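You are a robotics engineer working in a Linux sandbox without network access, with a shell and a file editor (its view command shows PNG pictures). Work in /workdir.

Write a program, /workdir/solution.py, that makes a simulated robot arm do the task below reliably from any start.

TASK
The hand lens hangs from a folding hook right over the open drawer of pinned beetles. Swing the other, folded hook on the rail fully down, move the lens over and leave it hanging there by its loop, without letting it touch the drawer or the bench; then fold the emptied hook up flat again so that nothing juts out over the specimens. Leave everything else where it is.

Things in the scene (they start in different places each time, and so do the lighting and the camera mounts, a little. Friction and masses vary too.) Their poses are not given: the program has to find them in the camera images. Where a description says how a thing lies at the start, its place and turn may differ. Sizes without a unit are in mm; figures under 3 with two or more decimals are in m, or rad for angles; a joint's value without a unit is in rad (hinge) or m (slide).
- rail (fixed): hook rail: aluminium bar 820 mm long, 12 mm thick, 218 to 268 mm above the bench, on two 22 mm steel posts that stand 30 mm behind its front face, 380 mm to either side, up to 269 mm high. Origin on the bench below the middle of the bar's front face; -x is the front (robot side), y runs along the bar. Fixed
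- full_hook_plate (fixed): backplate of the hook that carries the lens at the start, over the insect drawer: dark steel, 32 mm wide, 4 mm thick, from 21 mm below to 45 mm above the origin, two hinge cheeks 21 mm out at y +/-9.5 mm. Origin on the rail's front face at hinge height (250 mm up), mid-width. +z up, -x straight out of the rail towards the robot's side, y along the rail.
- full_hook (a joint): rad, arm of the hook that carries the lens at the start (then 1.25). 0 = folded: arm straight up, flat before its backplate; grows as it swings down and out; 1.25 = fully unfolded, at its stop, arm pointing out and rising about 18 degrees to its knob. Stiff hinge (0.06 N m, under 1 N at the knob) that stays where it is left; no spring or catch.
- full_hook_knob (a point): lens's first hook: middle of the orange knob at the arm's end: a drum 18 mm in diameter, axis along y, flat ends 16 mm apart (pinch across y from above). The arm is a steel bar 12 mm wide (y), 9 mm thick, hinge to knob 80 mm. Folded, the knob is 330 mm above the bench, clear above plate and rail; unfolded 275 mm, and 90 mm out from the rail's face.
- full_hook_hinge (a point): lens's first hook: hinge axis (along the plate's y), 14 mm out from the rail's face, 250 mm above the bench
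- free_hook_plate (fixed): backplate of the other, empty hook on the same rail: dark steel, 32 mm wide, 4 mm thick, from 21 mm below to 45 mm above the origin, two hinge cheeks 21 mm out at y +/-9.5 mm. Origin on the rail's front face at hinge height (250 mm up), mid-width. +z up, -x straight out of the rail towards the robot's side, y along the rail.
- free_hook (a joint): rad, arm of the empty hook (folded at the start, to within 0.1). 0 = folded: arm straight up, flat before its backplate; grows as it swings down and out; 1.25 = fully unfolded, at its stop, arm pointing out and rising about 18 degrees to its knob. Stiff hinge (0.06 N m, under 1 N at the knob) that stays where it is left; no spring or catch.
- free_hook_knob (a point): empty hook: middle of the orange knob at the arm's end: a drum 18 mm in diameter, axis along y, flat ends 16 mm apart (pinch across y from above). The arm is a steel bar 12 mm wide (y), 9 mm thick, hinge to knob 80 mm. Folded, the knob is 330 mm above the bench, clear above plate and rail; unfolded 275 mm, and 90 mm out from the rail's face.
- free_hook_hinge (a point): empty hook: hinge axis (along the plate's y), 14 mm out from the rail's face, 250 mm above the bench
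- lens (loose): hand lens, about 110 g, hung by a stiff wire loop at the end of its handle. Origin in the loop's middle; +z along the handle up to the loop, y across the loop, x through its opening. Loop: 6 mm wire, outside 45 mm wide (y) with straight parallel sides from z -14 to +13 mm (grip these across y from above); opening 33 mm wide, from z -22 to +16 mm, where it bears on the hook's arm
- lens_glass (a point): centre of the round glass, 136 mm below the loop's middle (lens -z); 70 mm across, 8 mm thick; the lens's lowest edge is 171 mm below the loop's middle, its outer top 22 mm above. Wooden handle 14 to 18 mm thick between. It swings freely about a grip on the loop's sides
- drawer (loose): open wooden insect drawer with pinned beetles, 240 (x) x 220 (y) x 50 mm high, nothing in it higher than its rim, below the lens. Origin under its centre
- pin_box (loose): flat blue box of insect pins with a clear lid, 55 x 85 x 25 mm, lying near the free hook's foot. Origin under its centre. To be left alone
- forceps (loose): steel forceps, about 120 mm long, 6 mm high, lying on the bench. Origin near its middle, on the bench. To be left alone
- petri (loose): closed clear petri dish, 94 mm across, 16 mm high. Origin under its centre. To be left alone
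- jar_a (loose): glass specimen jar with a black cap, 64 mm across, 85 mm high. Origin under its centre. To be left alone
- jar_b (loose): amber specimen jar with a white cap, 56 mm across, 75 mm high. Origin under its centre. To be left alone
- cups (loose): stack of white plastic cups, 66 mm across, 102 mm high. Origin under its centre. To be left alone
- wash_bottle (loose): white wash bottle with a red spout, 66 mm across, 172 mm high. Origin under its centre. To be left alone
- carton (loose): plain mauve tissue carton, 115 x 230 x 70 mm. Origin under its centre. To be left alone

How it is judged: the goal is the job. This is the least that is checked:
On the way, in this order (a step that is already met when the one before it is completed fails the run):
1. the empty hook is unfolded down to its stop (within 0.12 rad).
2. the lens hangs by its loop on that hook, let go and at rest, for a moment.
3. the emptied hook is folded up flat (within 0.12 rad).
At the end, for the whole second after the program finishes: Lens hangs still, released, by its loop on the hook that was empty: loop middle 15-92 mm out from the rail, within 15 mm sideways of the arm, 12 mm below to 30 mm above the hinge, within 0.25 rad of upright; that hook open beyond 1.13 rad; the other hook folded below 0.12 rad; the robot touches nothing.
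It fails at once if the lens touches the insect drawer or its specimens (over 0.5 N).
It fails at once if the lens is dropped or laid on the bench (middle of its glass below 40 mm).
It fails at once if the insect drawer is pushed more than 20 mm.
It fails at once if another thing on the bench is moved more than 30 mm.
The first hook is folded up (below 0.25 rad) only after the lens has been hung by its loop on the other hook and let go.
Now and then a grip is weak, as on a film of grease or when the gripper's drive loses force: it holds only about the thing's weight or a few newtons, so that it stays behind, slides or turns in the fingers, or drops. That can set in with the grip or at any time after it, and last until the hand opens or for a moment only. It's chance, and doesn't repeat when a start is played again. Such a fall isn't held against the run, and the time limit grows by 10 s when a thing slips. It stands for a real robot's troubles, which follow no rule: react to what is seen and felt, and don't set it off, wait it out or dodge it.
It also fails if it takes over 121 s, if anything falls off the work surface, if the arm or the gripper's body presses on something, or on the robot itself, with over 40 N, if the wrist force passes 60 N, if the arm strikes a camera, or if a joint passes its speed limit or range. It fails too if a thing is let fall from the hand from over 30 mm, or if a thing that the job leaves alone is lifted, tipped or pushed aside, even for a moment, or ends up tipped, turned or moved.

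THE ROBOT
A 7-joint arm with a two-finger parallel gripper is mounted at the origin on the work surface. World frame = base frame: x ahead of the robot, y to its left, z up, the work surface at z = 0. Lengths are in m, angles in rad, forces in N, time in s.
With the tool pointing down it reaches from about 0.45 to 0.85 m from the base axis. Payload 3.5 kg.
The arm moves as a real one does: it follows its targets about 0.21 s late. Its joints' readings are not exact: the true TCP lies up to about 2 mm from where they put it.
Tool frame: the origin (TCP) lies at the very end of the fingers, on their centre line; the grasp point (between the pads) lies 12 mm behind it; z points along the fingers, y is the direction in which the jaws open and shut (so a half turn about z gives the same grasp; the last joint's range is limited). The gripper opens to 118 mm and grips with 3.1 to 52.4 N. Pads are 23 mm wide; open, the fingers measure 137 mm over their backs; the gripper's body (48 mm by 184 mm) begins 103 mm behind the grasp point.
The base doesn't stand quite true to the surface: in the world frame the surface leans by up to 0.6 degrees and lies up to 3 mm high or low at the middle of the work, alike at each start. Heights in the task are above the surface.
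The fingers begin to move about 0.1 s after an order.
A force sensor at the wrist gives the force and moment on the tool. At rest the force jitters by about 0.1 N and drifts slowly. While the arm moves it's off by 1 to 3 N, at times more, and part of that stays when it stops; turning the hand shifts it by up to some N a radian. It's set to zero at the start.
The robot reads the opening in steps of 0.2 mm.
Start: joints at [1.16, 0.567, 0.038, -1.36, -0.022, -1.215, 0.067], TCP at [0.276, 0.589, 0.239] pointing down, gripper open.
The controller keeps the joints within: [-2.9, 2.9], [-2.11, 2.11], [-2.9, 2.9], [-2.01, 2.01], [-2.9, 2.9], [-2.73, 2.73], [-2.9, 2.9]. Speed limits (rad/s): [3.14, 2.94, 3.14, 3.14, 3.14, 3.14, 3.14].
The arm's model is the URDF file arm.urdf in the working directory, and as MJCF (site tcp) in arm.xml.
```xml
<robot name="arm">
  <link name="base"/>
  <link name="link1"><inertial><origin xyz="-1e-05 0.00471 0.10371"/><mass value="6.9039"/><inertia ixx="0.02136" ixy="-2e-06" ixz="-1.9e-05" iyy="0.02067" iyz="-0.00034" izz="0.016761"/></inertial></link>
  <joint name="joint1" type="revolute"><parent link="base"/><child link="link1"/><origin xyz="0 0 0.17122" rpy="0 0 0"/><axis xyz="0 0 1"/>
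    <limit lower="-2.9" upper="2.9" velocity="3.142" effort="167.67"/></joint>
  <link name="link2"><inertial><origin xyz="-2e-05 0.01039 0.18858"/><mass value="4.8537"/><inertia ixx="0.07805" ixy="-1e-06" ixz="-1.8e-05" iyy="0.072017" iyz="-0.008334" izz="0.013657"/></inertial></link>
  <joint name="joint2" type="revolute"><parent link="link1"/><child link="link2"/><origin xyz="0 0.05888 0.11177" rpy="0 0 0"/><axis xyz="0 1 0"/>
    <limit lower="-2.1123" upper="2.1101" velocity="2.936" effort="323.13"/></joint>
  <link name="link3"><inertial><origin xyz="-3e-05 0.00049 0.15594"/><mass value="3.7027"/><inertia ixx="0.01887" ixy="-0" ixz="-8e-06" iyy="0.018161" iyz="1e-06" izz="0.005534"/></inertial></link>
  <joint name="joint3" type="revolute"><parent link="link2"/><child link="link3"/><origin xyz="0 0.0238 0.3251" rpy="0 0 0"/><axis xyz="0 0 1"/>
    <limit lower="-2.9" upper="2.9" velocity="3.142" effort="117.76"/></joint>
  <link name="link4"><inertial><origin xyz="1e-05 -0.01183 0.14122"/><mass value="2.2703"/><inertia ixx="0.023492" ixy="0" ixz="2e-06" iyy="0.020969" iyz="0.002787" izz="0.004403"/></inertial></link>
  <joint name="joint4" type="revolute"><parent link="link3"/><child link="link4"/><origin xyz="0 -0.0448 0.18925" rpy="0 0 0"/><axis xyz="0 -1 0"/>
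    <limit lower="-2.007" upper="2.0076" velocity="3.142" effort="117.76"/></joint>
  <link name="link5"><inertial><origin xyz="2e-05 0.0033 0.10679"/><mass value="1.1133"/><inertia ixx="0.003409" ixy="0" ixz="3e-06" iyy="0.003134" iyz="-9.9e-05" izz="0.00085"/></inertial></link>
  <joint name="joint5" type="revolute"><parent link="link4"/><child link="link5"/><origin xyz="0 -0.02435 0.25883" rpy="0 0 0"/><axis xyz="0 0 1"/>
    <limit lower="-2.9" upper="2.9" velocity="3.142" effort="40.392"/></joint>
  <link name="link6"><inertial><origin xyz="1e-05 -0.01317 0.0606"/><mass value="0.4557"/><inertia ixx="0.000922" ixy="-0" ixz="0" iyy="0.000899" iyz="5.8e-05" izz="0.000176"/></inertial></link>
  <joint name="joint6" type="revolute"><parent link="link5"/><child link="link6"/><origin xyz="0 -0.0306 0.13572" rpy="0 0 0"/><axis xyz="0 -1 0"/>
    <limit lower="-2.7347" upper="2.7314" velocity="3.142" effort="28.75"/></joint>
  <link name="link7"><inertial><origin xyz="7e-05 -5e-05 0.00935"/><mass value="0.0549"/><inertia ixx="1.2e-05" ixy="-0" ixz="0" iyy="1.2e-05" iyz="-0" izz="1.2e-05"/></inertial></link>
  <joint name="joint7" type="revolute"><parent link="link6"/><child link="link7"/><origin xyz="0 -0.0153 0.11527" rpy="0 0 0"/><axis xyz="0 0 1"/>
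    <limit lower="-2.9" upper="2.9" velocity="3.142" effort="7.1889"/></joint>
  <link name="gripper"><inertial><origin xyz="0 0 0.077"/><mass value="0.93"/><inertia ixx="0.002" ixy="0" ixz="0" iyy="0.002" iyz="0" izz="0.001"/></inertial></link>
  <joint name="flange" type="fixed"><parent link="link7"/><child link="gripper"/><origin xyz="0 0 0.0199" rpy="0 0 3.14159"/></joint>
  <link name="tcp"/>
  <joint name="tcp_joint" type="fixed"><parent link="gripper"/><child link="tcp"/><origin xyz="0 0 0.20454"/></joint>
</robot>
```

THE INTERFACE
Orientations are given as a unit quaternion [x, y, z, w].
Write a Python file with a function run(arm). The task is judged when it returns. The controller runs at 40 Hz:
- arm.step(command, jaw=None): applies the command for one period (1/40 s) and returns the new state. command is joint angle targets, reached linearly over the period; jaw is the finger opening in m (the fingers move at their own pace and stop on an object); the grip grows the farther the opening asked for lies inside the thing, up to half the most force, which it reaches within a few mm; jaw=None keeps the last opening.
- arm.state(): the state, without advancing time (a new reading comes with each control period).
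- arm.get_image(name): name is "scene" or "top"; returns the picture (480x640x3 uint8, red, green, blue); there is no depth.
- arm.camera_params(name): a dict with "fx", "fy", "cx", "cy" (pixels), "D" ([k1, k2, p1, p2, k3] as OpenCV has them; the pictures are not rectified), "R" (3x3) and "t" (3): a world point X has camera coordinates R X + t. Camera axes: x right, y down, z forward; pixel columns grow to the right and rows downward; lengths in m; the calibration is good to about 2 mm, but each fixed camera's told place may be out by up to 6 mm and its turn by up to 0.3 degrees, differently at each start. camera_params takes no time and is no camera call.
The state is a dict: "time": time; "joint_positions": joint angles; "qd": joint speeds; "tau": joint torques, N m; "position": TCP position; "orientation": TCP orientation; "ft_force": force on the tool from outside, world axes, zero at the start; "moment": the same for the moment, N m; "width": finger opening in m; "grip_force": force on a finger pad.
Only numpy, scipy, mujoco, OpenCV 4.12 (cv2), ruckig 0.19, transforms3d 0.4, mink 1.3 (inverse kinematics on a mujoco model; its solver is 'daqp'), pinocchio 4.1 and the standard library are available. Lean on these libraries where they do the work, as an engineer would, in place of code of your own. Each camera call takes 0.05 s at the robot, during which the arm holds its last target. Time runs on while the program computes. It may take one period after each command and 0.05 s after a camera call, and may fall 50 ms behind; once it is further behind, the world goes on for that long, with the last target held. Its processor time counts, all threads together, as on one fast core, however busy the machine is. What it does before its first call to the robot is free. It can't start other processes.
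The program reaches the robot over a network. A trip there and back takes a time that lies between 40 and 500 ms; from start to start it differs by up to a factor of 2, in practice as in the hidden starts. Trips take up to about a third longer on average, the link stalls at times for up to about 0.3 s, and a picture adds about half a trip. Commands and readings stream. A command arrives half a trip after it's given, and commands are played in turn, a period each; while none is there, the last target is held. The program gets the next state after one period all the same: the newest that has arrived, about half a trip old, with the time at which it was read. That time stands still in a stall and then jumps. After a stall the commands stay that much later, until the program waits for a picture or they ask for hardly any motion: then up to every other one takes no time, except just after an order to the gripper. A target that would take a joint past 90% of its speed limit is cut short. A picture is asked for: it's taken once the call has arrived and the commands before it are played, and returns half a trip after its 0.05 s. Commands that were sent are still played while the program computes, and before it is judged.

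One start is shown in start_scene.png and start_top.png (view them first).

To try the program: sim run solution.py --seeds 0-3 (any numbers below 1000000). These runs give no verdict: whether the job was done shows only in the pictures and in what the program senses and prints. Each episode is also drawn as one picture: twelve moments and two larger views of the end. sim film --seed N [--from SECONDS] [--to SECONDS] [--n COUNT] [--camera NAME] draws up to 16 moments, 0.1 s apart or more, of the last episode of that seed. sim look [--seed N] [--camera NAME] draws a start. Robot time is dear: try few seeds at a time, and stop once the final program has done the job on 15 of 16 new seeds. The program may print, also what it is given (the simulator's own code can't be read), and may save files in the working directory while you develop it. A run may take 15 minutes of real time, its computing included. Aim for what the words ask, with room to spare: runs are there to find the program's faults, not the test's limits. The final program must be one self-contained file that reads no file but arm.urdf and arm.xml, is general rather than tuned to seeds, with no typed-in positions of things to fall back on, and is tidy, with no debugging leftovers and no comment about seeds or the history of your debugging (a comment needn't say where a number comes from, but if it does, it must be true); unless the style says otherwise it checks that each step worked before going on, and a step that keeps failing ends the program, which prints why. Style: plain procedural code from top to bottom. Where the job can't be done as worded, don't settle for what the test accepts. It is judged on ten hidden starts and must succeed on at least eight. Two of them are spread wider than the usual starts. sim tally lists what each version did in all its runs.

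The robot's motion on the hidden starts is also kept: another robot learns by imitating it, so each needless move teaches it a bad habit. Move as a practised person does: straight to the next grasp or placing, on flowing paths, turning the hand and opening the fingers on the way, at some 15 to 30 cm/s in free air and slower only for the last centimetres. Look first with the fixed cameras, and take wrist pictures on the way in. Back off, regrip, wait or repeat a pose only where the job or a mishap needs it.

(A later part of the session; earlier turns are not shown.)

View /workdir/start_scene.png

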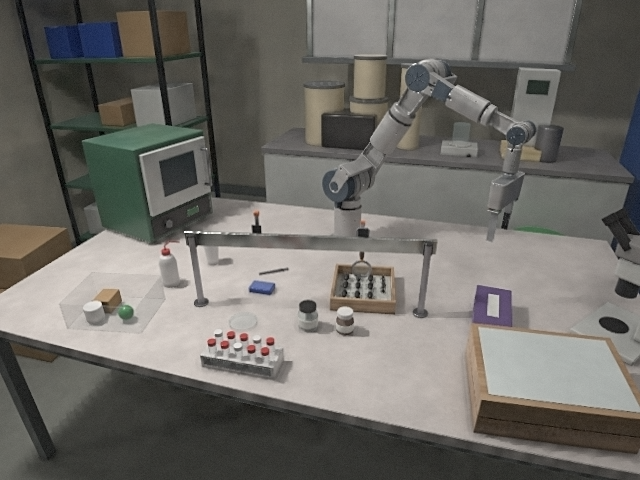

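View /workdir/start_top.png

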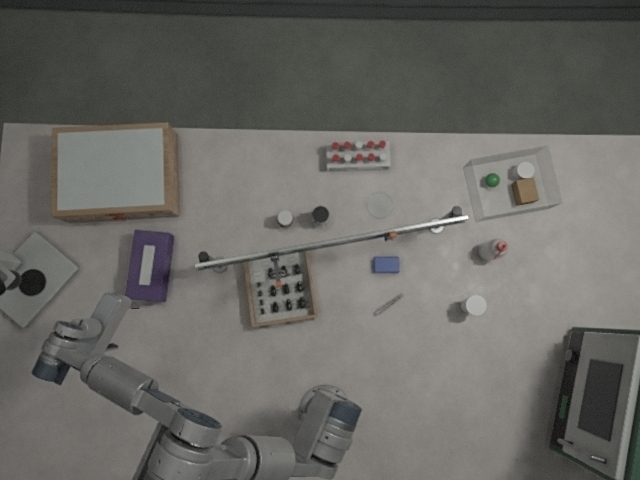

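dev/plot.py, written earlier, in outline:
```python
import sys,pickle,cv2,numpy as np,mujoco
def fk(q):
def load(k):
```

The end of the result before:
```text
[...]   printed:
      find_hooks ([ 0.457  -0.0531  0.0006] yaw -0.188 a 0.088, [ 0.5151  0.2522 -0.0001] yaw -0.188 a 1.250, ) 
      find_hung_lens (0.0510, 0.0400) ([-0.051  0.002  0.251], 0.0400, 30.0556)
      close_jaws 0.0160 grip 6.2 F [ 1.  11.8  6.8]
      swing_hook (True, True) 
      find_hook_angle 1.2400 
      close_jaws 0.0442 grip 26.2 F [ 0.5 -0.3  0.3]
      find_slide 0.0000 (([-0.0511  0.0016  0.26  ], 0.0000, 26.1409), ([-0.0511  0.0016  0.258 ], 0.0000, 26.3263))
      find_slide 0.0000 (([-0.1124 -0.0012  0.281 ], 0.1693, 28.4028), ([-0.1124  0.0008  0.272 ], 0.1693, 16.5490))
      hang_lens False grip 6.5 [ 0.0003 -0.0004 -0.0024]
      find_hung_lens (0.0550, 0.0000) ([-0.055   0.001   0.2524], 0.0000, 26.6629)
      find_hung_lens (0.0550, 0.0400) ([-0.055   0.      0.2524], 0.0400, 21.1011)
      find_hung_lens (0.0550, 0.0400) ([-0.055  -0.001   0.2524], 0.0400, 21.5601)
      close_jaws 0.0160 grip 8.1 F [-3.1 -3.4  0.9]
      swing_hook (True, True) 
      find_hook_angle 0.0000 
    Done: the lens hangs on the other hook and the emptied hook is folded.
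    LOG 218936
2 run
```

```bash
cd /workdir; python dev/plot.py 154160 12.5 17; cp /tmp/p.png /tmp/p1.png; sim film --seed 112 --from 17.5 --to 21.5 --n 16 --camera scene
```

View /tmp/p1.png

```text
picture: /workdir/pics/part_1_112.png
```

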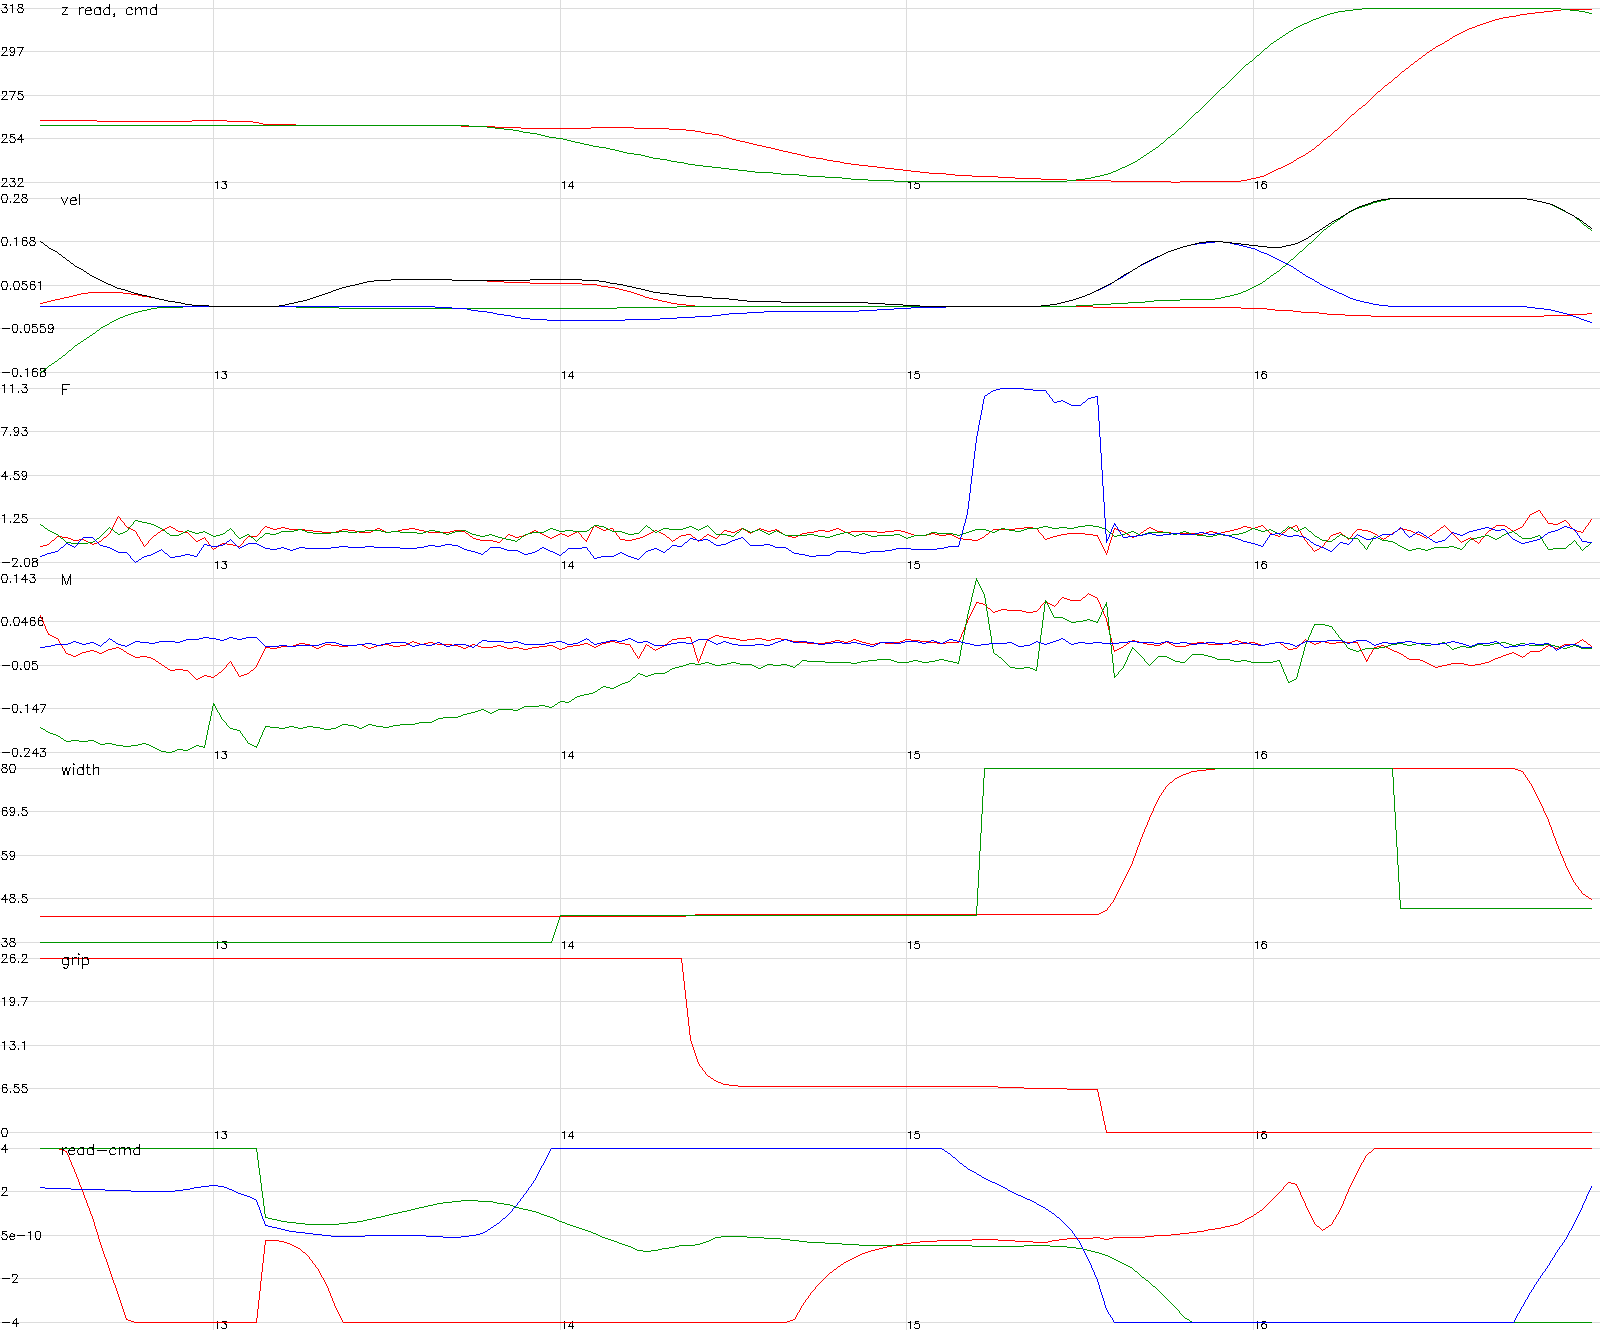

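```bash
cd /workdir; python - <<'E'
import sys;sys.path[:0]=['.','dev']
from solution import *
from plot import load
d=load('218936');I=d['ims'];free,full,c=find_hooks(d['cams'],{'scene':I[0][3],'top':I[1][3]},I[0][2])
x,y=project(c['scene'],to_world(free,hanging_at(.055)-.13*UP)).astype(int)
P=[i[3][y-16:y+16,x-16:x+16].mean(2).astype(np.float32) for i in I[5:]]
for p,i in zip(P,I[5:]):
    W=np.eye(2,3,dtype=np.float32);print(round(i[2]['time'],2),cv2.findTransformECC(P[-1],p,W,cv2.MOTION_TRANSLATION)[1][:,2].round(2))
E
cat solution.py
```

```text
20.91 [-0.02 -0.01]
21.29 [-0.03 -0.12]
21.69 [-0.03 -0.11]
25.68 [-0.  0.]
"""Unfold the empty hook, move the hand lens over to it, and fold the emptied hook.

Places near a hook are given in that hook's frame: origin on the bench below the
backplate's middle, -x out of the rail, y along it, z up.
"""
import itertools
from types import SimpleNamespace

import cv2
import mink
import mujoco
import numpy as np
from scipy.ndimage import gaussian_filter1d, map_coordinates
from scipy.optimize import least_squares
from scipy.spatial.transform import Rotation

PERIOD = 1 / 40
TRIES = 4
UP = np.array([0.0, 0.0, 1.0])

HINGE_OUT, HINGE_UP, HOOK_LENGTH, HOOK_OPEN = 0.014, 0.250, 0.080, 1.25
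ARM_HALF_THICK, KNOB_WIDTH = 0.0045, 0.016
LOOP_WIDTH, LOOP_BEARING, GLASS_BELOW_LOOP = 0.045, 0.016, 0.136
RAIL_BOX = ([0.0, -1.0, 0.216], [0.012, 1.0, 0.271])
PLATE_BOX = ([-0.004, -0.018, 0.229], [0.0, 0.018, 0.297])
PLATE_MARK = np.array([0.0, 0.0, 0.282])
KNOB_SPOT_RISE = 0.003   # seen from behind, the arm covers the knob's lower part

KNOB_DEPTH, LOOP_DEPTH = 0.013, 0.015   # fingertips below the middle of what they hold
KNOB_JAW_OPEN, KNOB_JAW_SHUT = 0.046, 0.01575  # a light pinch lets the knob turn between the pads
LOOP_JAW_OPEN, LOOP_JAW_SHUT, LOOP_JAW_EASED = 0.080, 0.038, 0.0445
KNOB_ROLL = 0.008    # travel of the knob across the pads for each radian of swing
HANG_OUT = 0.055     # where on the arm the lens is hung
CLEAR_OUT = 0.128    # how far from the rail lens and fingers pass a knob sideways
READY_OUT = 0.114    # where the loop stands before it is threaded
OVERTRAVEL = 0.010   # how far the fingers go on past a hook's stop
CROSSING_HEIGHT, HOVER_HEIGHT = 0.320, 0.370
LENS_SEEN = 7.0      # least outline score that counts as a lens


# ---------------------------------------------------------------- geometry

def turn(yaw):
    c, s = np.cos(yaw), np.sin(yaw)
    return np.array([[c, -s, 0.0], [s, c, 0.0], [0.0, 0.0, 1.0]])


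def to_world(hook, local):
    return hook.origin + np.asarray(local) @ turn(hook.yaw).T


def to_hook(hook, world):
    return (np.asarray(world) - hook.origin) @ turn(hook.yaw)


def knob_at(angle):
    return np.array([-HINGE_OUT - HOOK_LENGTH * np.sin(angle), 0.0, HINGE_UP + HOOK_LENGTH * np.cos(angle)])


def hanging_at(out):
    """The loop's middle when it rests on an unfolded arm, `out` from the rail."""
    arm_top = HINGE_UP + (out - HINGE_OUT) / np.tan(HOOK_OPEN) + ARM_HALF_THICK / np.sin(HOOK_OPEN)
    return np.array([-out, 0.0, arm_top - LOOP_BEARING])


def threading_at(out):
    """The loop's middle when its opening is level with the unfolded knob."""
    return np.array([-out, 0.0, knob_at(HOOK_OPEN)[2] + 0.002])


def dashes(corners, step):
    """A polyline cut into short pieces, as an array [piece, end, xyz]."""
    pieces = []
    for a, b in itertools.pairwise(np.asarray(corners, float)):
        points = np.linspace(a, b, max(2, round(np.linalg.norm(b - a) / step) + 1))
        pieces.append(np.stack([points[:-1], points[1:]], 1))
    return np.concatenate(pieces)


def hidden(eye, points, boxes):
    """Which points lie behind one of the boxes, seen from `eye`."""
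    behind = np.zeros(points.shape[:-1], bool)
    for low, high in boxes:
        a, b = (low - points) / (eye - points), (high - points) / (eye - points)
        behind |= np.maximum(a, b).min(-1) > np.maximum(np.minimum(a, b).max(-1), 0) + 0.001
    return behind


# ---------------------------------------------------------------- cameras

def eye_of(cam):
    return -cam["R"].T @ cam["t"]


def project(cam, points):
    p = np.asarray(points) @ cam["R"].T + cam["t"]
    xy = p[..., :2] / p[..., 2:]
    r2 = (xy ** 2).sum(-1, keepdims=True)
    k1, k2, _, _, k3 = cam["D"]
    return xy * (1 + r2 * (k1 + r2 * (k2 + r2 * k3))) * [cam["fx"], cam["fy"]] + [cam["cx"], cam["cy"]]


def at_height(cam, pixel, z):
    """Where a pixel's ray meets the level plane at height z."""
    matrix = np.array([[cam["fx"], 0, cam["cx"]], [0, cam["fy"], cam["cy"]], [0, 0, 1]])
    xy = cv2.undistortPoints(np.array([[pixel]], float), matrix, np.asarray(cam["D"])).ravel()
    eye, ray = eye_of(cam), cam["R"].T @ np.append(xy, 1.0)
    return eye + ray * (z - eye[2]) / ray[2]


def remounted(cam, error):
    spin = Rotation.from_rotvec(error[3:]).as_matrix()
    return dict(cam, R=spin @ cam["R"], t=spin @ (cam["t"] + error[:3]))


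def log_grey(image):
    return np.log(cv2.GaussianBlur(cv2.cvtColor(image, cv2.COLOR_RGB2GRAY).astype(np.float32), (0, 0), 0.6) + 15)


def sample(image, pixels):
    return map_coordinates(image, [pixels[..., 1], pixels[..., 0]], order=1, mode="nearest")


def across(grey, pieces, offsets):
    """Brightness at the given pixel offsets to the side of projected line pieces."""
    along = pieces[..., 1, :] - pieces[..., 0, :]
    normal = along[..., ::-1] * [1, -1] / np.linalg.norm(along, axis=-1, keepdims=True)
    return [sample(grey, pieces.mean(-2) + offset * normal) for offset in offsets]


# ---------------------------------------------------------------- finding things

def orange_spots(image):
    """Small orange spots, as (pixel, strength)."""
    smooth = cv2.GaussianBlur(image.astype(np.float32), (0, 0), 1.0)
    smooth *= 120 / np.median(smooth[200:360:4, 160:480:4].reshape(-1, 3), axis=0)
    red, yellow = smooth[..., 0] - smooth[..., 1], smooth[..., 1] - smooth[..., 2]
    strength = cv2.morphologyEx(red - 0.5 * yellow, cv2.MORPH_TOPHAT, np.ones((11, 11), np.uint8))
    peaks = (strength == cv2.dilate(strength, np.ones((7, 7), np.uint8))) & (strength > 6)
    peaks &= (red > 5) & (yellow > 0.1 * red)
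    spots = []
    for y, x in zip(*np.nonzero(peaks[4:-4, 4:-4])):
        top = float(strength[y + 4, x + 4])
        m = cv2.moments(np.maximum(strength[y:y + 9, x:x + 9] - 0.45 * top, 0))
        spots.append((np.array([x + m["m10"] / m["m00"], y + m["m01"] / m["m00"]]), top))
    return spots


def knob_pixel(cams, name, hook, angle):
    """Where a knob's orange spot shows."""
    return project(cams[name], to_world(hook, knob_at(angle) + (KNOB_SPOT_RISE * UP if name == "scene" else 0)))


def find_knobs(cams, images):
    """The folded and the unfolded knob: spots on which both cameras agree at those two heights."""
    spots = {name: orange_spots(images[name]) for name in cams}
    candidates = []
    for angle in (0.0, HOOK_OPEN):
        scene, top = ([(at_height(cams[name], pixel, knob_at(angle)[2]), pixel, strength)
                       for pixel, strength in spots[name]] for name in ("scene", "top"))
        candidates.append([SimpleNamespace(place=b[0], miss=a[0] - b[0], pixels={"scene": a[1], "top": b[1]},
                                           merit=np.log(a[2] * b[2]))
                           for a, b in itertools.product(scene, top)
                           if np.linalg.norm(a[0] - b[0]) < 0.05 and 0.3 < np.hypot(*b[0][:2]) < 0.9])
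    pairs = [(a, b) for a, b in itertools.product(*candidates) if 0.12 < np.linalg.norm(a.place - b.place) < 0.78]
    if not pairs:
        raise RuntimeError("the two hooks' knobs are not to be seen")
    return max(pairs, key=lambda p: p[0].merit + p[1].merit - (np.linalg.norm(p[0].miss - p[1].miss) / 0.012) ** 2)


def find_rail_yaw(cam, image, folded, unfolded):
    """The direction, near the one that the knobs suggest, along which the rail's edges add up sharpest."""
    side = np.sign(unfolded[1] - folded[1])
    along = side * (unfolded - folded)[:2]
    span = np.linalg.norm(along)
    guess = np.arctan2(-along[0], along[1]) - side * np.arcsin((knob_at(0.05) - knob_at(HOOK_OPEN))[0] / span)
    x, y = np.meshgrid(np.arange(-0.01, 0.05, 0.0015), side * np.linspace(-0.06, span + 0.06, 80))
    strip = np.stack([x, y, np.full_like(x, 0.268 - folded[2])], -1)
    yaws, grey = guess + np.arange(-0.05, 0.05, 0.002), log_grey(image)
    sharpness = [np.sum(np.diff(sample(grey, project(cam, folded + strip @ turn(yaw).T)).mean(0)) ** 2) for yaw in yaws]
    return yaws[np.argmax(gaussian_filter1d(sharpness, 1.0))]


def edge_shift(cam, image, edges, reach, contrast):
    """The shift, up to `reach` pixels, that lays a model's edges on the picture's.
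    `contrast` rates the step in brightness across each piece."""
    pieces, grey, shift = project(cam, edges), log_grey(image), np.zeros(2)
    for steps in (np.arange(-reach, reach + 0.1), np.arange(-1, 1.1, 0.25)):
        shifts = shift + list(itertools.product(steps, steps))
        left, right = across(grey, pieces + shifts[:, None, None], (-0.7, 0.7))
        shift = shifts[np.sqrt(contrast(left - right) + 0.01).mean(1).argmax()]
    return shift


def find_hand(cam, image, state):
    """A world point of the robot's own hand and the pixel at which it really shows."""
    inner, outer = state["width"] / 2, state["width"] / 2 + 0.007
    boxes = [([-0.024, -0.092, -0.197], [0.024, 0.092, -0.115]),
             ([-0.0115, inner, -0.115], [0.0115, outer, 0]), ([-0.0115, -outer, -0.115], [0.0115, -inner, 0])]
    edges = []
    for s in (-1, 1):
        for z in (-0.197, -0.115):
            edges += [dashes([[s * 0.024, -0.08, z], [s * 0.024, 0.08, z]], 0.008),
                      dashes([[-0.015, s * 0.092, z], [0.015, s * 0.092, z]], 0.005)]
        for y in (s * inner, s * outer):
            edges.append(dashes([[-0.0115, y, -0.05], [-0.0115, y, 0], [0.0115, y, 0], [0.0115, y, -0.05]], 0.005))
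    edges, axes = np.concatenate(edges), Rotation.from_quat(state["orientation"]).as_matrix()
    edges = edges[~hidden((eye_of(cam) - state["position"]) @ axes, edges.mean(1), boxes)] @ axes.T + state["position"]
    middle = edges.mean((0, 1))
    return middle, project(cam, middle) + edge_shift(cam, image, edges, 8, np.abs)


def find_plate(cam, image, knob, angle, yaw):
    """The pixel of a hook's PLATE_MARK: from behind, the plate shows as a dark patch above the rail, below the knob."""
    offset = knob_at(angle) + KNOB_SPOT_RISE * UP
    hook = SimpleNamespace(origin=at_height(cam, knob, offset[2]) - turn(yaw) @ offset, yaw=yaw)
    corners = [[0, -0.0165, 0.268], [0, 0.0165, 0.268], [-0.002, 0.0165, 0.296], [-0.002, -0.0165, 0.296], [0, -0.0165, 0.268]]
    edges = to_world(hook, dashes(corners, 0.003))
    return project(cam, to_world(hook, PLATE_MARK)) + edge_shift(cam, image, edges, 4, lambda step: np.maximum(step, 0))


def find_hooks(cams, images, state):
    """Fit both hooks and the cameras' mounting errors to the knobs, the plates and the hand: (free, full, trued cameras)."""
    folded, unfolded = find_knobs(cams, images)
    yaw = find_rail_yaw(cams["top"], images["top"], folded.place, unfolded.place)
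    hand = {name: find_hand(cams[name], images[name], state) for name in cams}
    plates = [find_plate(cams["scene"], images["scene"], knob.pixels["scene"], angle, yaw)
              for knob, angle in ((folded, 0.05), (unfolded, HOOK_OPEN))]

    def unpack(p):
        origin, spacing, lean, angle = p[:3].copy(), p[3], p[4], p[5]
        full = SimpleNamespace(origin=origin, yaw=yaw, angle=HOOK_OPEN)
        free = SimpleNamespace(origin=to_world(full, [0, spacing, spacing * lean]), yaw=yaw, angle=angle)
        return free, full, {"scene": remounted(cams["scene"], p[6:12]), "top": remounted(cams["top"], p[12:])}

    def misfit(p):
        free, full, trued = unpack(p)
        terms = [[p[2] / 0.003, p[4] / 0.005, (p[5] - 0.05) / 0.05], p[6:] / 0.003]
        terms += [(project(trued["scene"], to_world(hook, PLATE_MARK)) - pixel) / 0.3 for hook, pixel in zip((free, full), plates)]
        for name, blur in (("scene", 0.7), ("top", 0.4)):
            terms += [(knob_pixel(trued, name, free, free.angle) - folded.pixels[name]) / blur,
                      (knob_pixel(trued, name, full, full.angle) - unfolded.pixels[name]) / blur,
                      (project(trued[name], hand[name][0]) - hand[name][1]) / 0.6]
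        return np.concatenate(terms)

    start = np.zeros(18)
    start[:3] = unfolded.place - turn(yaw) @ knob_at(HOOK_OPEN)
    start[3] = ((folded.place - unfolded.place) @ turn(yaw))[1]
    return unpack(least_squares(misfit, start, method="lm", xtol=1e-5).x)


def find_hook_angle(cams, images, hook, low=-0.1, high=HOOK_OPEN + 0.1):
    """The hook's angle between low and high as its knob shows it, or None if the knob is not seen there."""
    angles = np.arange(low, high, 0.01)
    misses = []
    for name, image in images.items():
        spots = np.array([pixel for pixel, _ in orange_spots(image)]).reshape(-1, 1, 2)
        arc = np.array([knob_pixel(cams, name, hook, angle) for angle in angles])
        misses.append(np.linalg.norm(arc - spots, axis=-1).min(0, initial=4.0))
    best = np.argmin(np.square(misses).sum(0))
    return float(np.clip(angles[best], 0, HOOK_OPEN)) if np.min(misses, 0)[best] < 2.5 else None


def edge_merit(left, _, right):
    return np.clip(np.abs(left - right) / 0.25, 0, 1) - 0.4


def wire_merit(left, middle, right):
    dark, glint = np.minimum(left, right) - middle, middle - np.maximum(left, right)
    return np.clip(np.maximum(dark, 0.5 * glint) / 0.2, 0, 1) - 0.15


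def handle_merit(left, middle, right):
    return 2 * np.clip((np.minimum(left, right) - middle) / 0.4, 0, 1) - 1


def lens_outline():
    """The lens's lines in its own frame: (pieces, pixels to look to either side, how to rate what is seen there)."""
    def arch(side, shoulder, top):
        half = [[0, side, -0.014], [0, side, shoulder], [0, side - top + shoulder, top]]
        return dashes(half + [[0, -y, z] for _, y, z in half[::-1]], 0.004)

    around = np.linspace(0, 2 * np.pi, 41)
    rim = dashes([[0, 0.0355 * np.sin(a), 0.0355 * np.cos(a) - GLASS_BELOW_LOOP] for a in around], 0.01)
    handle = dashes([[0, 0, -0.030], [0, 0, -0.098]], 0.003)
    return [(arch(0.0225, 0.014, 0.022), 0.8, edge_merit), (arch(0.0195, 0.013, 0.019), 2.0, wire_merit),
            (handle, 4.0, handle_merit), (rim, 0.8, edge_merit)]


def best_lens_pose(cam, image, hook, places, swings):
    """Of these places for the loop's middle and swings about the rail's direction, those at which
    the picture best shows the lens: (place, swing, score). The score is negative where there is no lens."""
    places, swings = np.repeat(places, len(swings), 0), np.tile(swings, len(places))
    attitudes = Rotation.from_rotvec(np.outer(swings, [0, 1, 0])).as_matrix()
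    grey, eye, scores = log_grey(image), to_hook(hook, eye_of(cam)), 0
    for part, band, merit in lens_outline():
        pieces = places[:, None, None] + np.tensordot(attitudes, part, (2, 2)).transpose(0, 2, 3, 1)
        seen = ~hidden(eye, pieces.mean(2), [RAIL_BOX, PLATE_BOX])
        scores += (merit(*across(grey, project(cam, to_world(hook, pieces)), (-band, 0, band))) * seen).sum(1)
    best = scores.argmax()
    return places[best], swings[best], scores[best]


def find_hung_lens(cam, image, hook):
    """Where on this hook a lens hangs, as (distance out from the rail, swing), or None."""
    rough = [hanging_at(out) + [0, y, 0] for out in np.arange(0.020, 0.086, 0.002) for y in np.arange(-0.008, 0.009, 0.002)]
    place, _, _ = best_lens_pose(cam, image, hook, rough, [0.0])
    fine = [hanging_at(step - place[0]) + [0, place[1] + y, 0] for step, y in itertools.product((-0.001, 0, 0.001), repeat=2)]
    place, swing, score = best_lens_pose(cam, image, hook, fine, np.linspace(-0.2, 0.2, 11))
    return (-place[0], swing) if score > LENS_SEEN else None


def find_slide(cam, image, hook, expected, tilt):
    """How far the held lens has plainly slid below its expected place (0 if it has not), or None if it is not there."""
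    swings = np.linspace(0, tilt, 1 + round(abs(tilt) / 0.05))
    kept, slid = (best_lens_pose(cam, image, hook, [expected + [0, y, -slide] for slide in slides for y in (-0.002, 0, 0.002)], swings)
                  for slides in (np.arange(-0.004, 0.0045, 0.001), np.arange(0.005, 0.028, 0.001)))
    if max(kept[2], slid[2]) < LENS_SEEN:
        return None
    return expected[2] - slid[0][2] if slid[2] > kept[2] + 4 else 0.0


# ---------------------------------------------------------------- moving

def connect(arm):
    """The robot: its link, its inverse kinematics, its last target and its last reading."""
    model = mujoco.MjModel.from_xml_path("arm.xml")
    # Pitch about the jaws' axis is free to give where the elbow reaches its limit.
    tool = mink.FrameTask("tcp", "site", position_cost=1.0, orientation_cost=[0.3, 0.02, 0.3])
    elbow = mink.PostureTask(model, cost=[0, 0, 0.05, 0, 0, 0, 0])
    limits = [mink.ConfigurationLimit(model, min_distance_from_limits=0.03)]
    state = arm.state()
    elbow.set_target(state["joint_positions"])
    config = mink.Configuration(model, state["joint_positions"])
    pose = config.get_transform_frame_to_world("tcp", "site")
    x_axis = pose.rotation().as_matrix()[:, 0]
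    return SimpleNamespace(arm=arm, config=config, tool=tool, elbow=elbow, limits=limits, state=state,
                           place=pose.translation().copy(), yaw=np.arctan2(x_axis[1], x_axis[0]),
                           forces=[state["ft_force"]], cams={name: arm.camera_params(name) for name in ("scene", "top")})


def command(bot, place, yaw, jaw=None):
    """One control period towards a fingertip place, the hand pointing down."""
    down = mink.SO3.from_matrix(turn(yaw) @ np.diag([1.0, -1.0, -1.0]))
    bot.tool.set_target(mink.SE3.from_rotation_and_translation(down, place))
    for _ in range(2):
        rate = mink.solve_ik(bot.config, [bot.tool, bot.elbow], PERIOD, "daqp", damping=1e-6, limits=bot.limits)
        bot.config.integrate_inplace(rate, PERIOD)
    bot.place, bot.yaw = np.array(place), yaw
    bot.state = bot.arm.step(bot.config.q, jaw)
    bot.forces.append(bot.state["ft_force"])


def felt(bot, readings=3):
    return np.mean(bot.forces[-readings:], axis=0)


def hold(bot, seconds, jaw=None, until=lambda: False):
    """Stay put for at most this long; True as soon as `until` is met."""
    for _ in range(round(seconds / PERIOD)):
        command(bot, bot.place, bot.yaw, jaw)
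        if until():
            return True
    return False


def glide(bot, hook, legs, jaw=None, blend=0.11, until=lambda: False):
    """Flow through (place in the hook's frame, speed) legs, corners rounded over about `blend` seconds,
    turning square to the rail and setting the jaws on the way. Breaks off and gives True as soon as `until` is met."""
    points = np.array([bot.place] + [to_world(hook, place) for place, _ in legs])
    times = np.cumsum([0, *(np.linalg.norm(np.diff(points, axis=0), axis=1) / [speed for _, speed in legs])])
    ticks = np.arange(-2 * blend, times[-1] + 2 * blend + PERIOD, PERIOD)
    path = np.stack([np.interp(ticks, times, axis) for axis in points.T], 1)
    path = gaussian_filter1d(path, blend / PERIOD, axis=0, mode="nearest", truncate=2.0)
    share = np.minimum(np.linspace(0, 1.3, len(path)), 1)
    yaws = bot.yaw + (hook.yaw - bot.yaw) * share ** 2 * (3 - 2 * share)
    for place, yaw, done in zip(path, yaws, share):
        command(bot, place, yaw, jaw if done > 0.55 else None)
        if until():
            return True
    return False


def reach(bot, hook, place, jaw, height):
    """Up to the crossing height, over, and down onto a place. Away from the rail the rise is a gentle slope."""
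    here = to_hook(hook, bot.place)
    over = (place - here) * [1, 1, 0]
    if here[0] < -0.16:
        rise, speed = here + 0.35 * over, 0.28
    else:
        rise, speed = here + over * 0.01 / max(np.linalg.norm(over), 0.03), 0.17
    rise[2] = max(height, here[2])
    legs = [(rise, speed), ([place[0], place[1], height], 0.28)]
    if place[2] < height:
        legs += [(place + 0.015 * UP, 0.14), (place, 0.07)]
    glide(bot, hook, legs, jaw, 0.13)


def close_jaws(bot, jaw):
    """Close until the fingers stand still on something or at the opening asked for; gives the opening."""
    start, widths = bot.state["width"], []

    def stopped():
        widths.append((bot.state["time"], bot.state["width"]))
        recent = [width for time, width in widths if time > widths[-1][0] - 0.09]
        return len(recent) < len(widths) and recent[-1] < start - 0.004 and len(recent) > 2 and np.ptp(recent) < 0.0003

    hold(bot, 2.0, jaw, stopped)
    return bot.state["width"]


def look(bot, name="scene"):
    image = bot.arm.get_image(name)
    bot.state = bot.arm.state()
    return image


# ---------------------------------------------------------------- the steps

def pinch_at(angle):
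    """Fingertip place on a knob. The knob rolls across the pads as the hook swings, so it starts off their middle."""
    return knob_at(angle) - [KNOB_ROLL * (angle - HOOK_OPEN / 2), 0, KNOB_DEPTH]


def reach_knob(bot, hook):
    reach(bot, hook, pinch_at(hook.angle), KNOB_JAW_OPEN, max(knob_at(hook.angle)[2] + 0.04, CROSSING_HEIGHT))


def reach_loop(bot, hook, out):
    reach(bot, hook, hanging_at(out) - LOOP_DEPTH * UP, LOOP_JAW_OPEN, CROSSING_HEIGHT)


def hover(bot, hook):
    """Go high over a hook, where the hand hides nothing of the other one."""
    reach(bot, hook, np.array([-HANG_OUT, 0, HOVER_HEIGHT]), LOOP_JAW_OPEN, HOVER_HEIGHT)


def swing_hook(bot, hook, other, goal):
    """Pinch the knob between the open fingers, swing it against the stop at `goal` and let go.
    Gives whether the knob stayed in the fingers and whether the stop was felt."""
    rest = felt(bot, 6)

    def push():
        return (felt(bot) - rest) @ turn(hook.yaw)

    # The knob draws the hand onto its own line, which shows what sideways error the cameras have left.
    width = close_jaws(bot, KNOB_JAW_SHUT)
    aside = to_hook(hook, bot.state["position"])[1] + np.sign(push()[1]) * max(width - KNOB_WIDTH, 0) / 2
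    held = stop_felt = False
    if abs(aside) < 0.012:
        shift = turn(hook.yaw) @ [0, aside, 0]
        hook.origin, other.origin = hook.origin + shift, other.origin + shift
        bot.cams = {name: dict(cam, t=cam["t"] - cam["R"] @ shift) for name, cam in bot.cams.items()}

        onward = (1 if goal > 0 else -1) * np.array([-np.cos(goal), 0, -np.sin(goal)])
        arc = [(pinch_at(angle), 0.09) for angle in np.linspace(hook.angle, goal, 14)[1:]]
        glide(bot, hook, arc + [(pinch_at(goal) + OVERTRAVEL * onward, 0.04)])
        hold(bot, 0.1)
        stop_felt = hold(bot, 0.5, until=lambda: push() @ onward < -3.0)
        held = bot.state["grip_force"] > 2.0
    hold(bot, 0.1, KNOB_JAW_OPEN)
    return held, stop_felt


def set_hook(bot, hook, other, goal, move_on):
    """With the fingers round the knob: swing the hook to its stop, move on, and make sure by eye that it is there."""
    for _ in range(TRIES):
        held, stop_felt = swing_hook(bot, hook, other, goal)
        if held:
            move_on()
            angle = find_hook_angle(bot.cams, {"scene": look(bot)}, hook, goal - 0.35, goal + 0.35)
            if angle is not None and abs(angle - goal) < (0.095 if stop_felt else 0.055):
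                return
        hover(bot, other)
        hook.angle = find_hook_angle(bot.cams, {name: look(bot, name) for name in bot.cams}, hook)
        if hook.angle is None:
            raise RuntimeError("the hook's knob is not to be seen after the swing")
        if abs(hook.angle - goal) < 0.055:
            return
        print(f"The hook stands at {hook.angle:.2f} rad; taking its knob again.")
        reach_knob(bot, hook)
    raise RuntimeError(f"the hook does not go to {goal} rad")


def lens_lost(bot):
    return bot.state["width"] < LOOP_JAW_SHUT + 0.002


def hand_lean(bot, hook):
    """How far the hand is turned from upright about the rail's direction."""
    fingers = Rotation.from_quat(bot.state["orientation"]).as_matrix()[:, 2] @ turn(hook.yaw)
    return -np.arcsin(fingers[0])


def slide_in_hand(bot, hook, grip):
    hold(bot, 0.1)
    image = look(bot)
    lean = hand_lean(bot, hook)
    expected = to_hook(hook, bot.state["position"]) + grip.depth * np.array([np.sin(lean), 0, np.cos(lean)])
    return find_slide(bot.cams["scene"], image, hook, expected, lean - grip.lean)


def lift_lens(bot, hook, out):
    """Grip the loop between the open fingers and lift it off the arm. Gives the grip (the fingertips' depth
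    below the loop's middle, and the hand's lean), or None if it is no good."""
    width = close_jaws(bot, LOOP_JAW_SHUT)
    if abs(width - LOOP_WIDTH) > 0.003 or bot.state["grip_force"] < 10:
        return None
    start = to_hook(hook, bot.place)
    grip = SimpleNamespace(depth=hanging_at(out)[2] - to_hook(hook, bot.state["position"])[2], lean=hand_lean(bot, hook))
    glide(bot, hook, [(start + 0.014 * UP, 0.06)], blend=0.08)
    if slide_in_hand(bot, hook, grip) == 0 and not lens_lost(bot) and bot.state["grip_force"] > 10:
        return grip
    glide(bot, hook, [(start, 0.05)], blend=0.08)
    return None


def carry_lens(bot, source, target, grip):
    """Draw the lifted lens off over the knob and bring its loop in front of the other knob; False if it is lost."""
    off = [(threading_at(0.080), 0.07), (threading_at(0.105), 0.10), (threading_at(CLEAR_OUT), 0.15)]
    legs = [(to_hook(target, to_world(source, place)), speed) for place, speed in off]
    legs += [(threading_at(CLEAR_OUT), 0.22), (threading_at(READY_OUT), 0.08)]
    if glide(bot, target, [(place - grip.depth * UP, speed) for place, speed in legs], blend=0.13, until=lambda: lens_lost(bot)):
        return False
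    slide = slide_in_hand(bot, target, grip)
    if slide and not lens_lost(bot):
        print(f"The lens has slid {slide * 1000:.0f} mm in the fingers; holding it higher.")
        grip.depth -= slide
        glide(bot, target, [(threading_at(READY_OUT) - grip.depth * UP, 0.08)], blend=0.06)
    return not lens_lost(bot)


def hang_lens(bot, hook, grip):
    """Thread the loop over the knob, lower it until it bears on the arm and let go; True if it was set down gently and upright."""
    rest = felt(bot, 8)

    def borne():
        past_knob = to_hook(hook, bot.state["position"])[0] > -0.075
        return lens_lost(bot) or (past_knob and (felt(bot) - rest)[2] > 3.0)

    # Over the arm the grip is eased, so that the loop slides in the fingers rather than being pressed down hard.
    seat = hanging_at(HANG_OUT) - grip.depth * UP
    legs = [(threading_at(0.080) - grip.depth * UP, 0.07), (seat + 0.010 * UP, 0.07),
            (seat + 0.003 * UP, 0.03), (seat - 0.003 * UP, 0.012)]
    down = glide(bot, hook, legs, LOOP_JAW_EASED, blend=0.09, until=borne) or hold(bot, 0.6, until=borne)
    for deeper in (0.006, 0.009):
        down = down or glide(bot, hook, [(seat - deeper * UP, 0.012)], blend=0.05, until=borne) or hold(bot, 0.5, until=borne)
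    if not down and not find_hung_lens(bot.cams["scene"], look(bot), hook):
        raise RuntimeError("the loop is neither felt nor seen on the other hook")
    gentle = down and not lens_lost(bot) and abs(hand_lean(bot, hook) - grip.lean) < 0.04
    hold(bot, 0.15, LOOP_JAW_OPEN)
    return gentle


def lens_at_rest(bot, hook, gentle):
    """How far out from the rail the lens hangs at rest on this hook, or None.
    Unless it was set down gently and hangs upright, it is watched until it settles."""
    swings = []
    for _ in range(25):
        seen = find_hung_lens(bot.cams["scene"], look(bot), hook)
        swings = swings + [seen[1]] if seen else []
        if (gentle and seen and abs(seen[1]) < 0.1) or (len(swings) > 2 and np.ptp(swings[-3:]) < 0.05):
            return seen[0]
        gentle = False
    return None


def move_lens(bot, full, free, out):
    """Hang the lens on the other hook, and end with the fingers round the emptied hook's knob."""
    for _ in range(TRIES):
        place, here = hanging_at(out) - LOOP_DEPTH * UP, to_hook(full, bot.place)
        if abs(here[1]) > 0.005:
            reach_loop(bot, full, out)
        elif np.linalg.norm(here - place) > 0.003:
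            glide(bot, full, [(place, 0.1)])

        grip = lift_lens(bot, full, out)
        if grip and carry_lens(bot, full, free, grip):
            gentle = hang_lens(bot, free, grip)
            reach_knob(bot, full)
            if lens_at_rest(bot, free, gentle) is None:
                raise RuntimeError("the lens does not hang still on the other hook")
            return

        hold(bot, 0.4, LOOP_JAW_OPEN)
        out = lens_at_rest(bot, full, gentle=True)
        if out is None:
            raise RuntimeError("the lens has fallen from the fingers")
        print("The lens stayed on its hook; taking it again.")
    raise RuntimeError("the lens keeps slipping from the fingers")


def run(arm):
    bot = connect(arm)
    try:
        images = {name: look(bot, name) for name in bot.cams}
        free, full, bot.cams = find_hooks(bot.cams, images, bot.state)
        seen = find_hung_lens(bot.cams["scene"], images["scene"], full)
        if not seen:
            raise RuntimeError("the lens is not to be seen on the unfolded hook")
        out = seen[0]

        reach_knob(bot, free)
        set_hook(bot, free, full, HOOK_OPEN, move_on=lambda: reach_loop(bot, full, out))
        move_lens(bot, full, free, out)
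        set_hook(bot, full, free, 0.0, move_on=lambda: glide(bot, full, [(pinch_at(0.0) + 0.045 * UP, 0.15)]))
        print("Done: the lens hangs on the other hook and the emptied hook is folded.")
    except RuntimeError as why:
        print(f"Stopped: {why}.")
```

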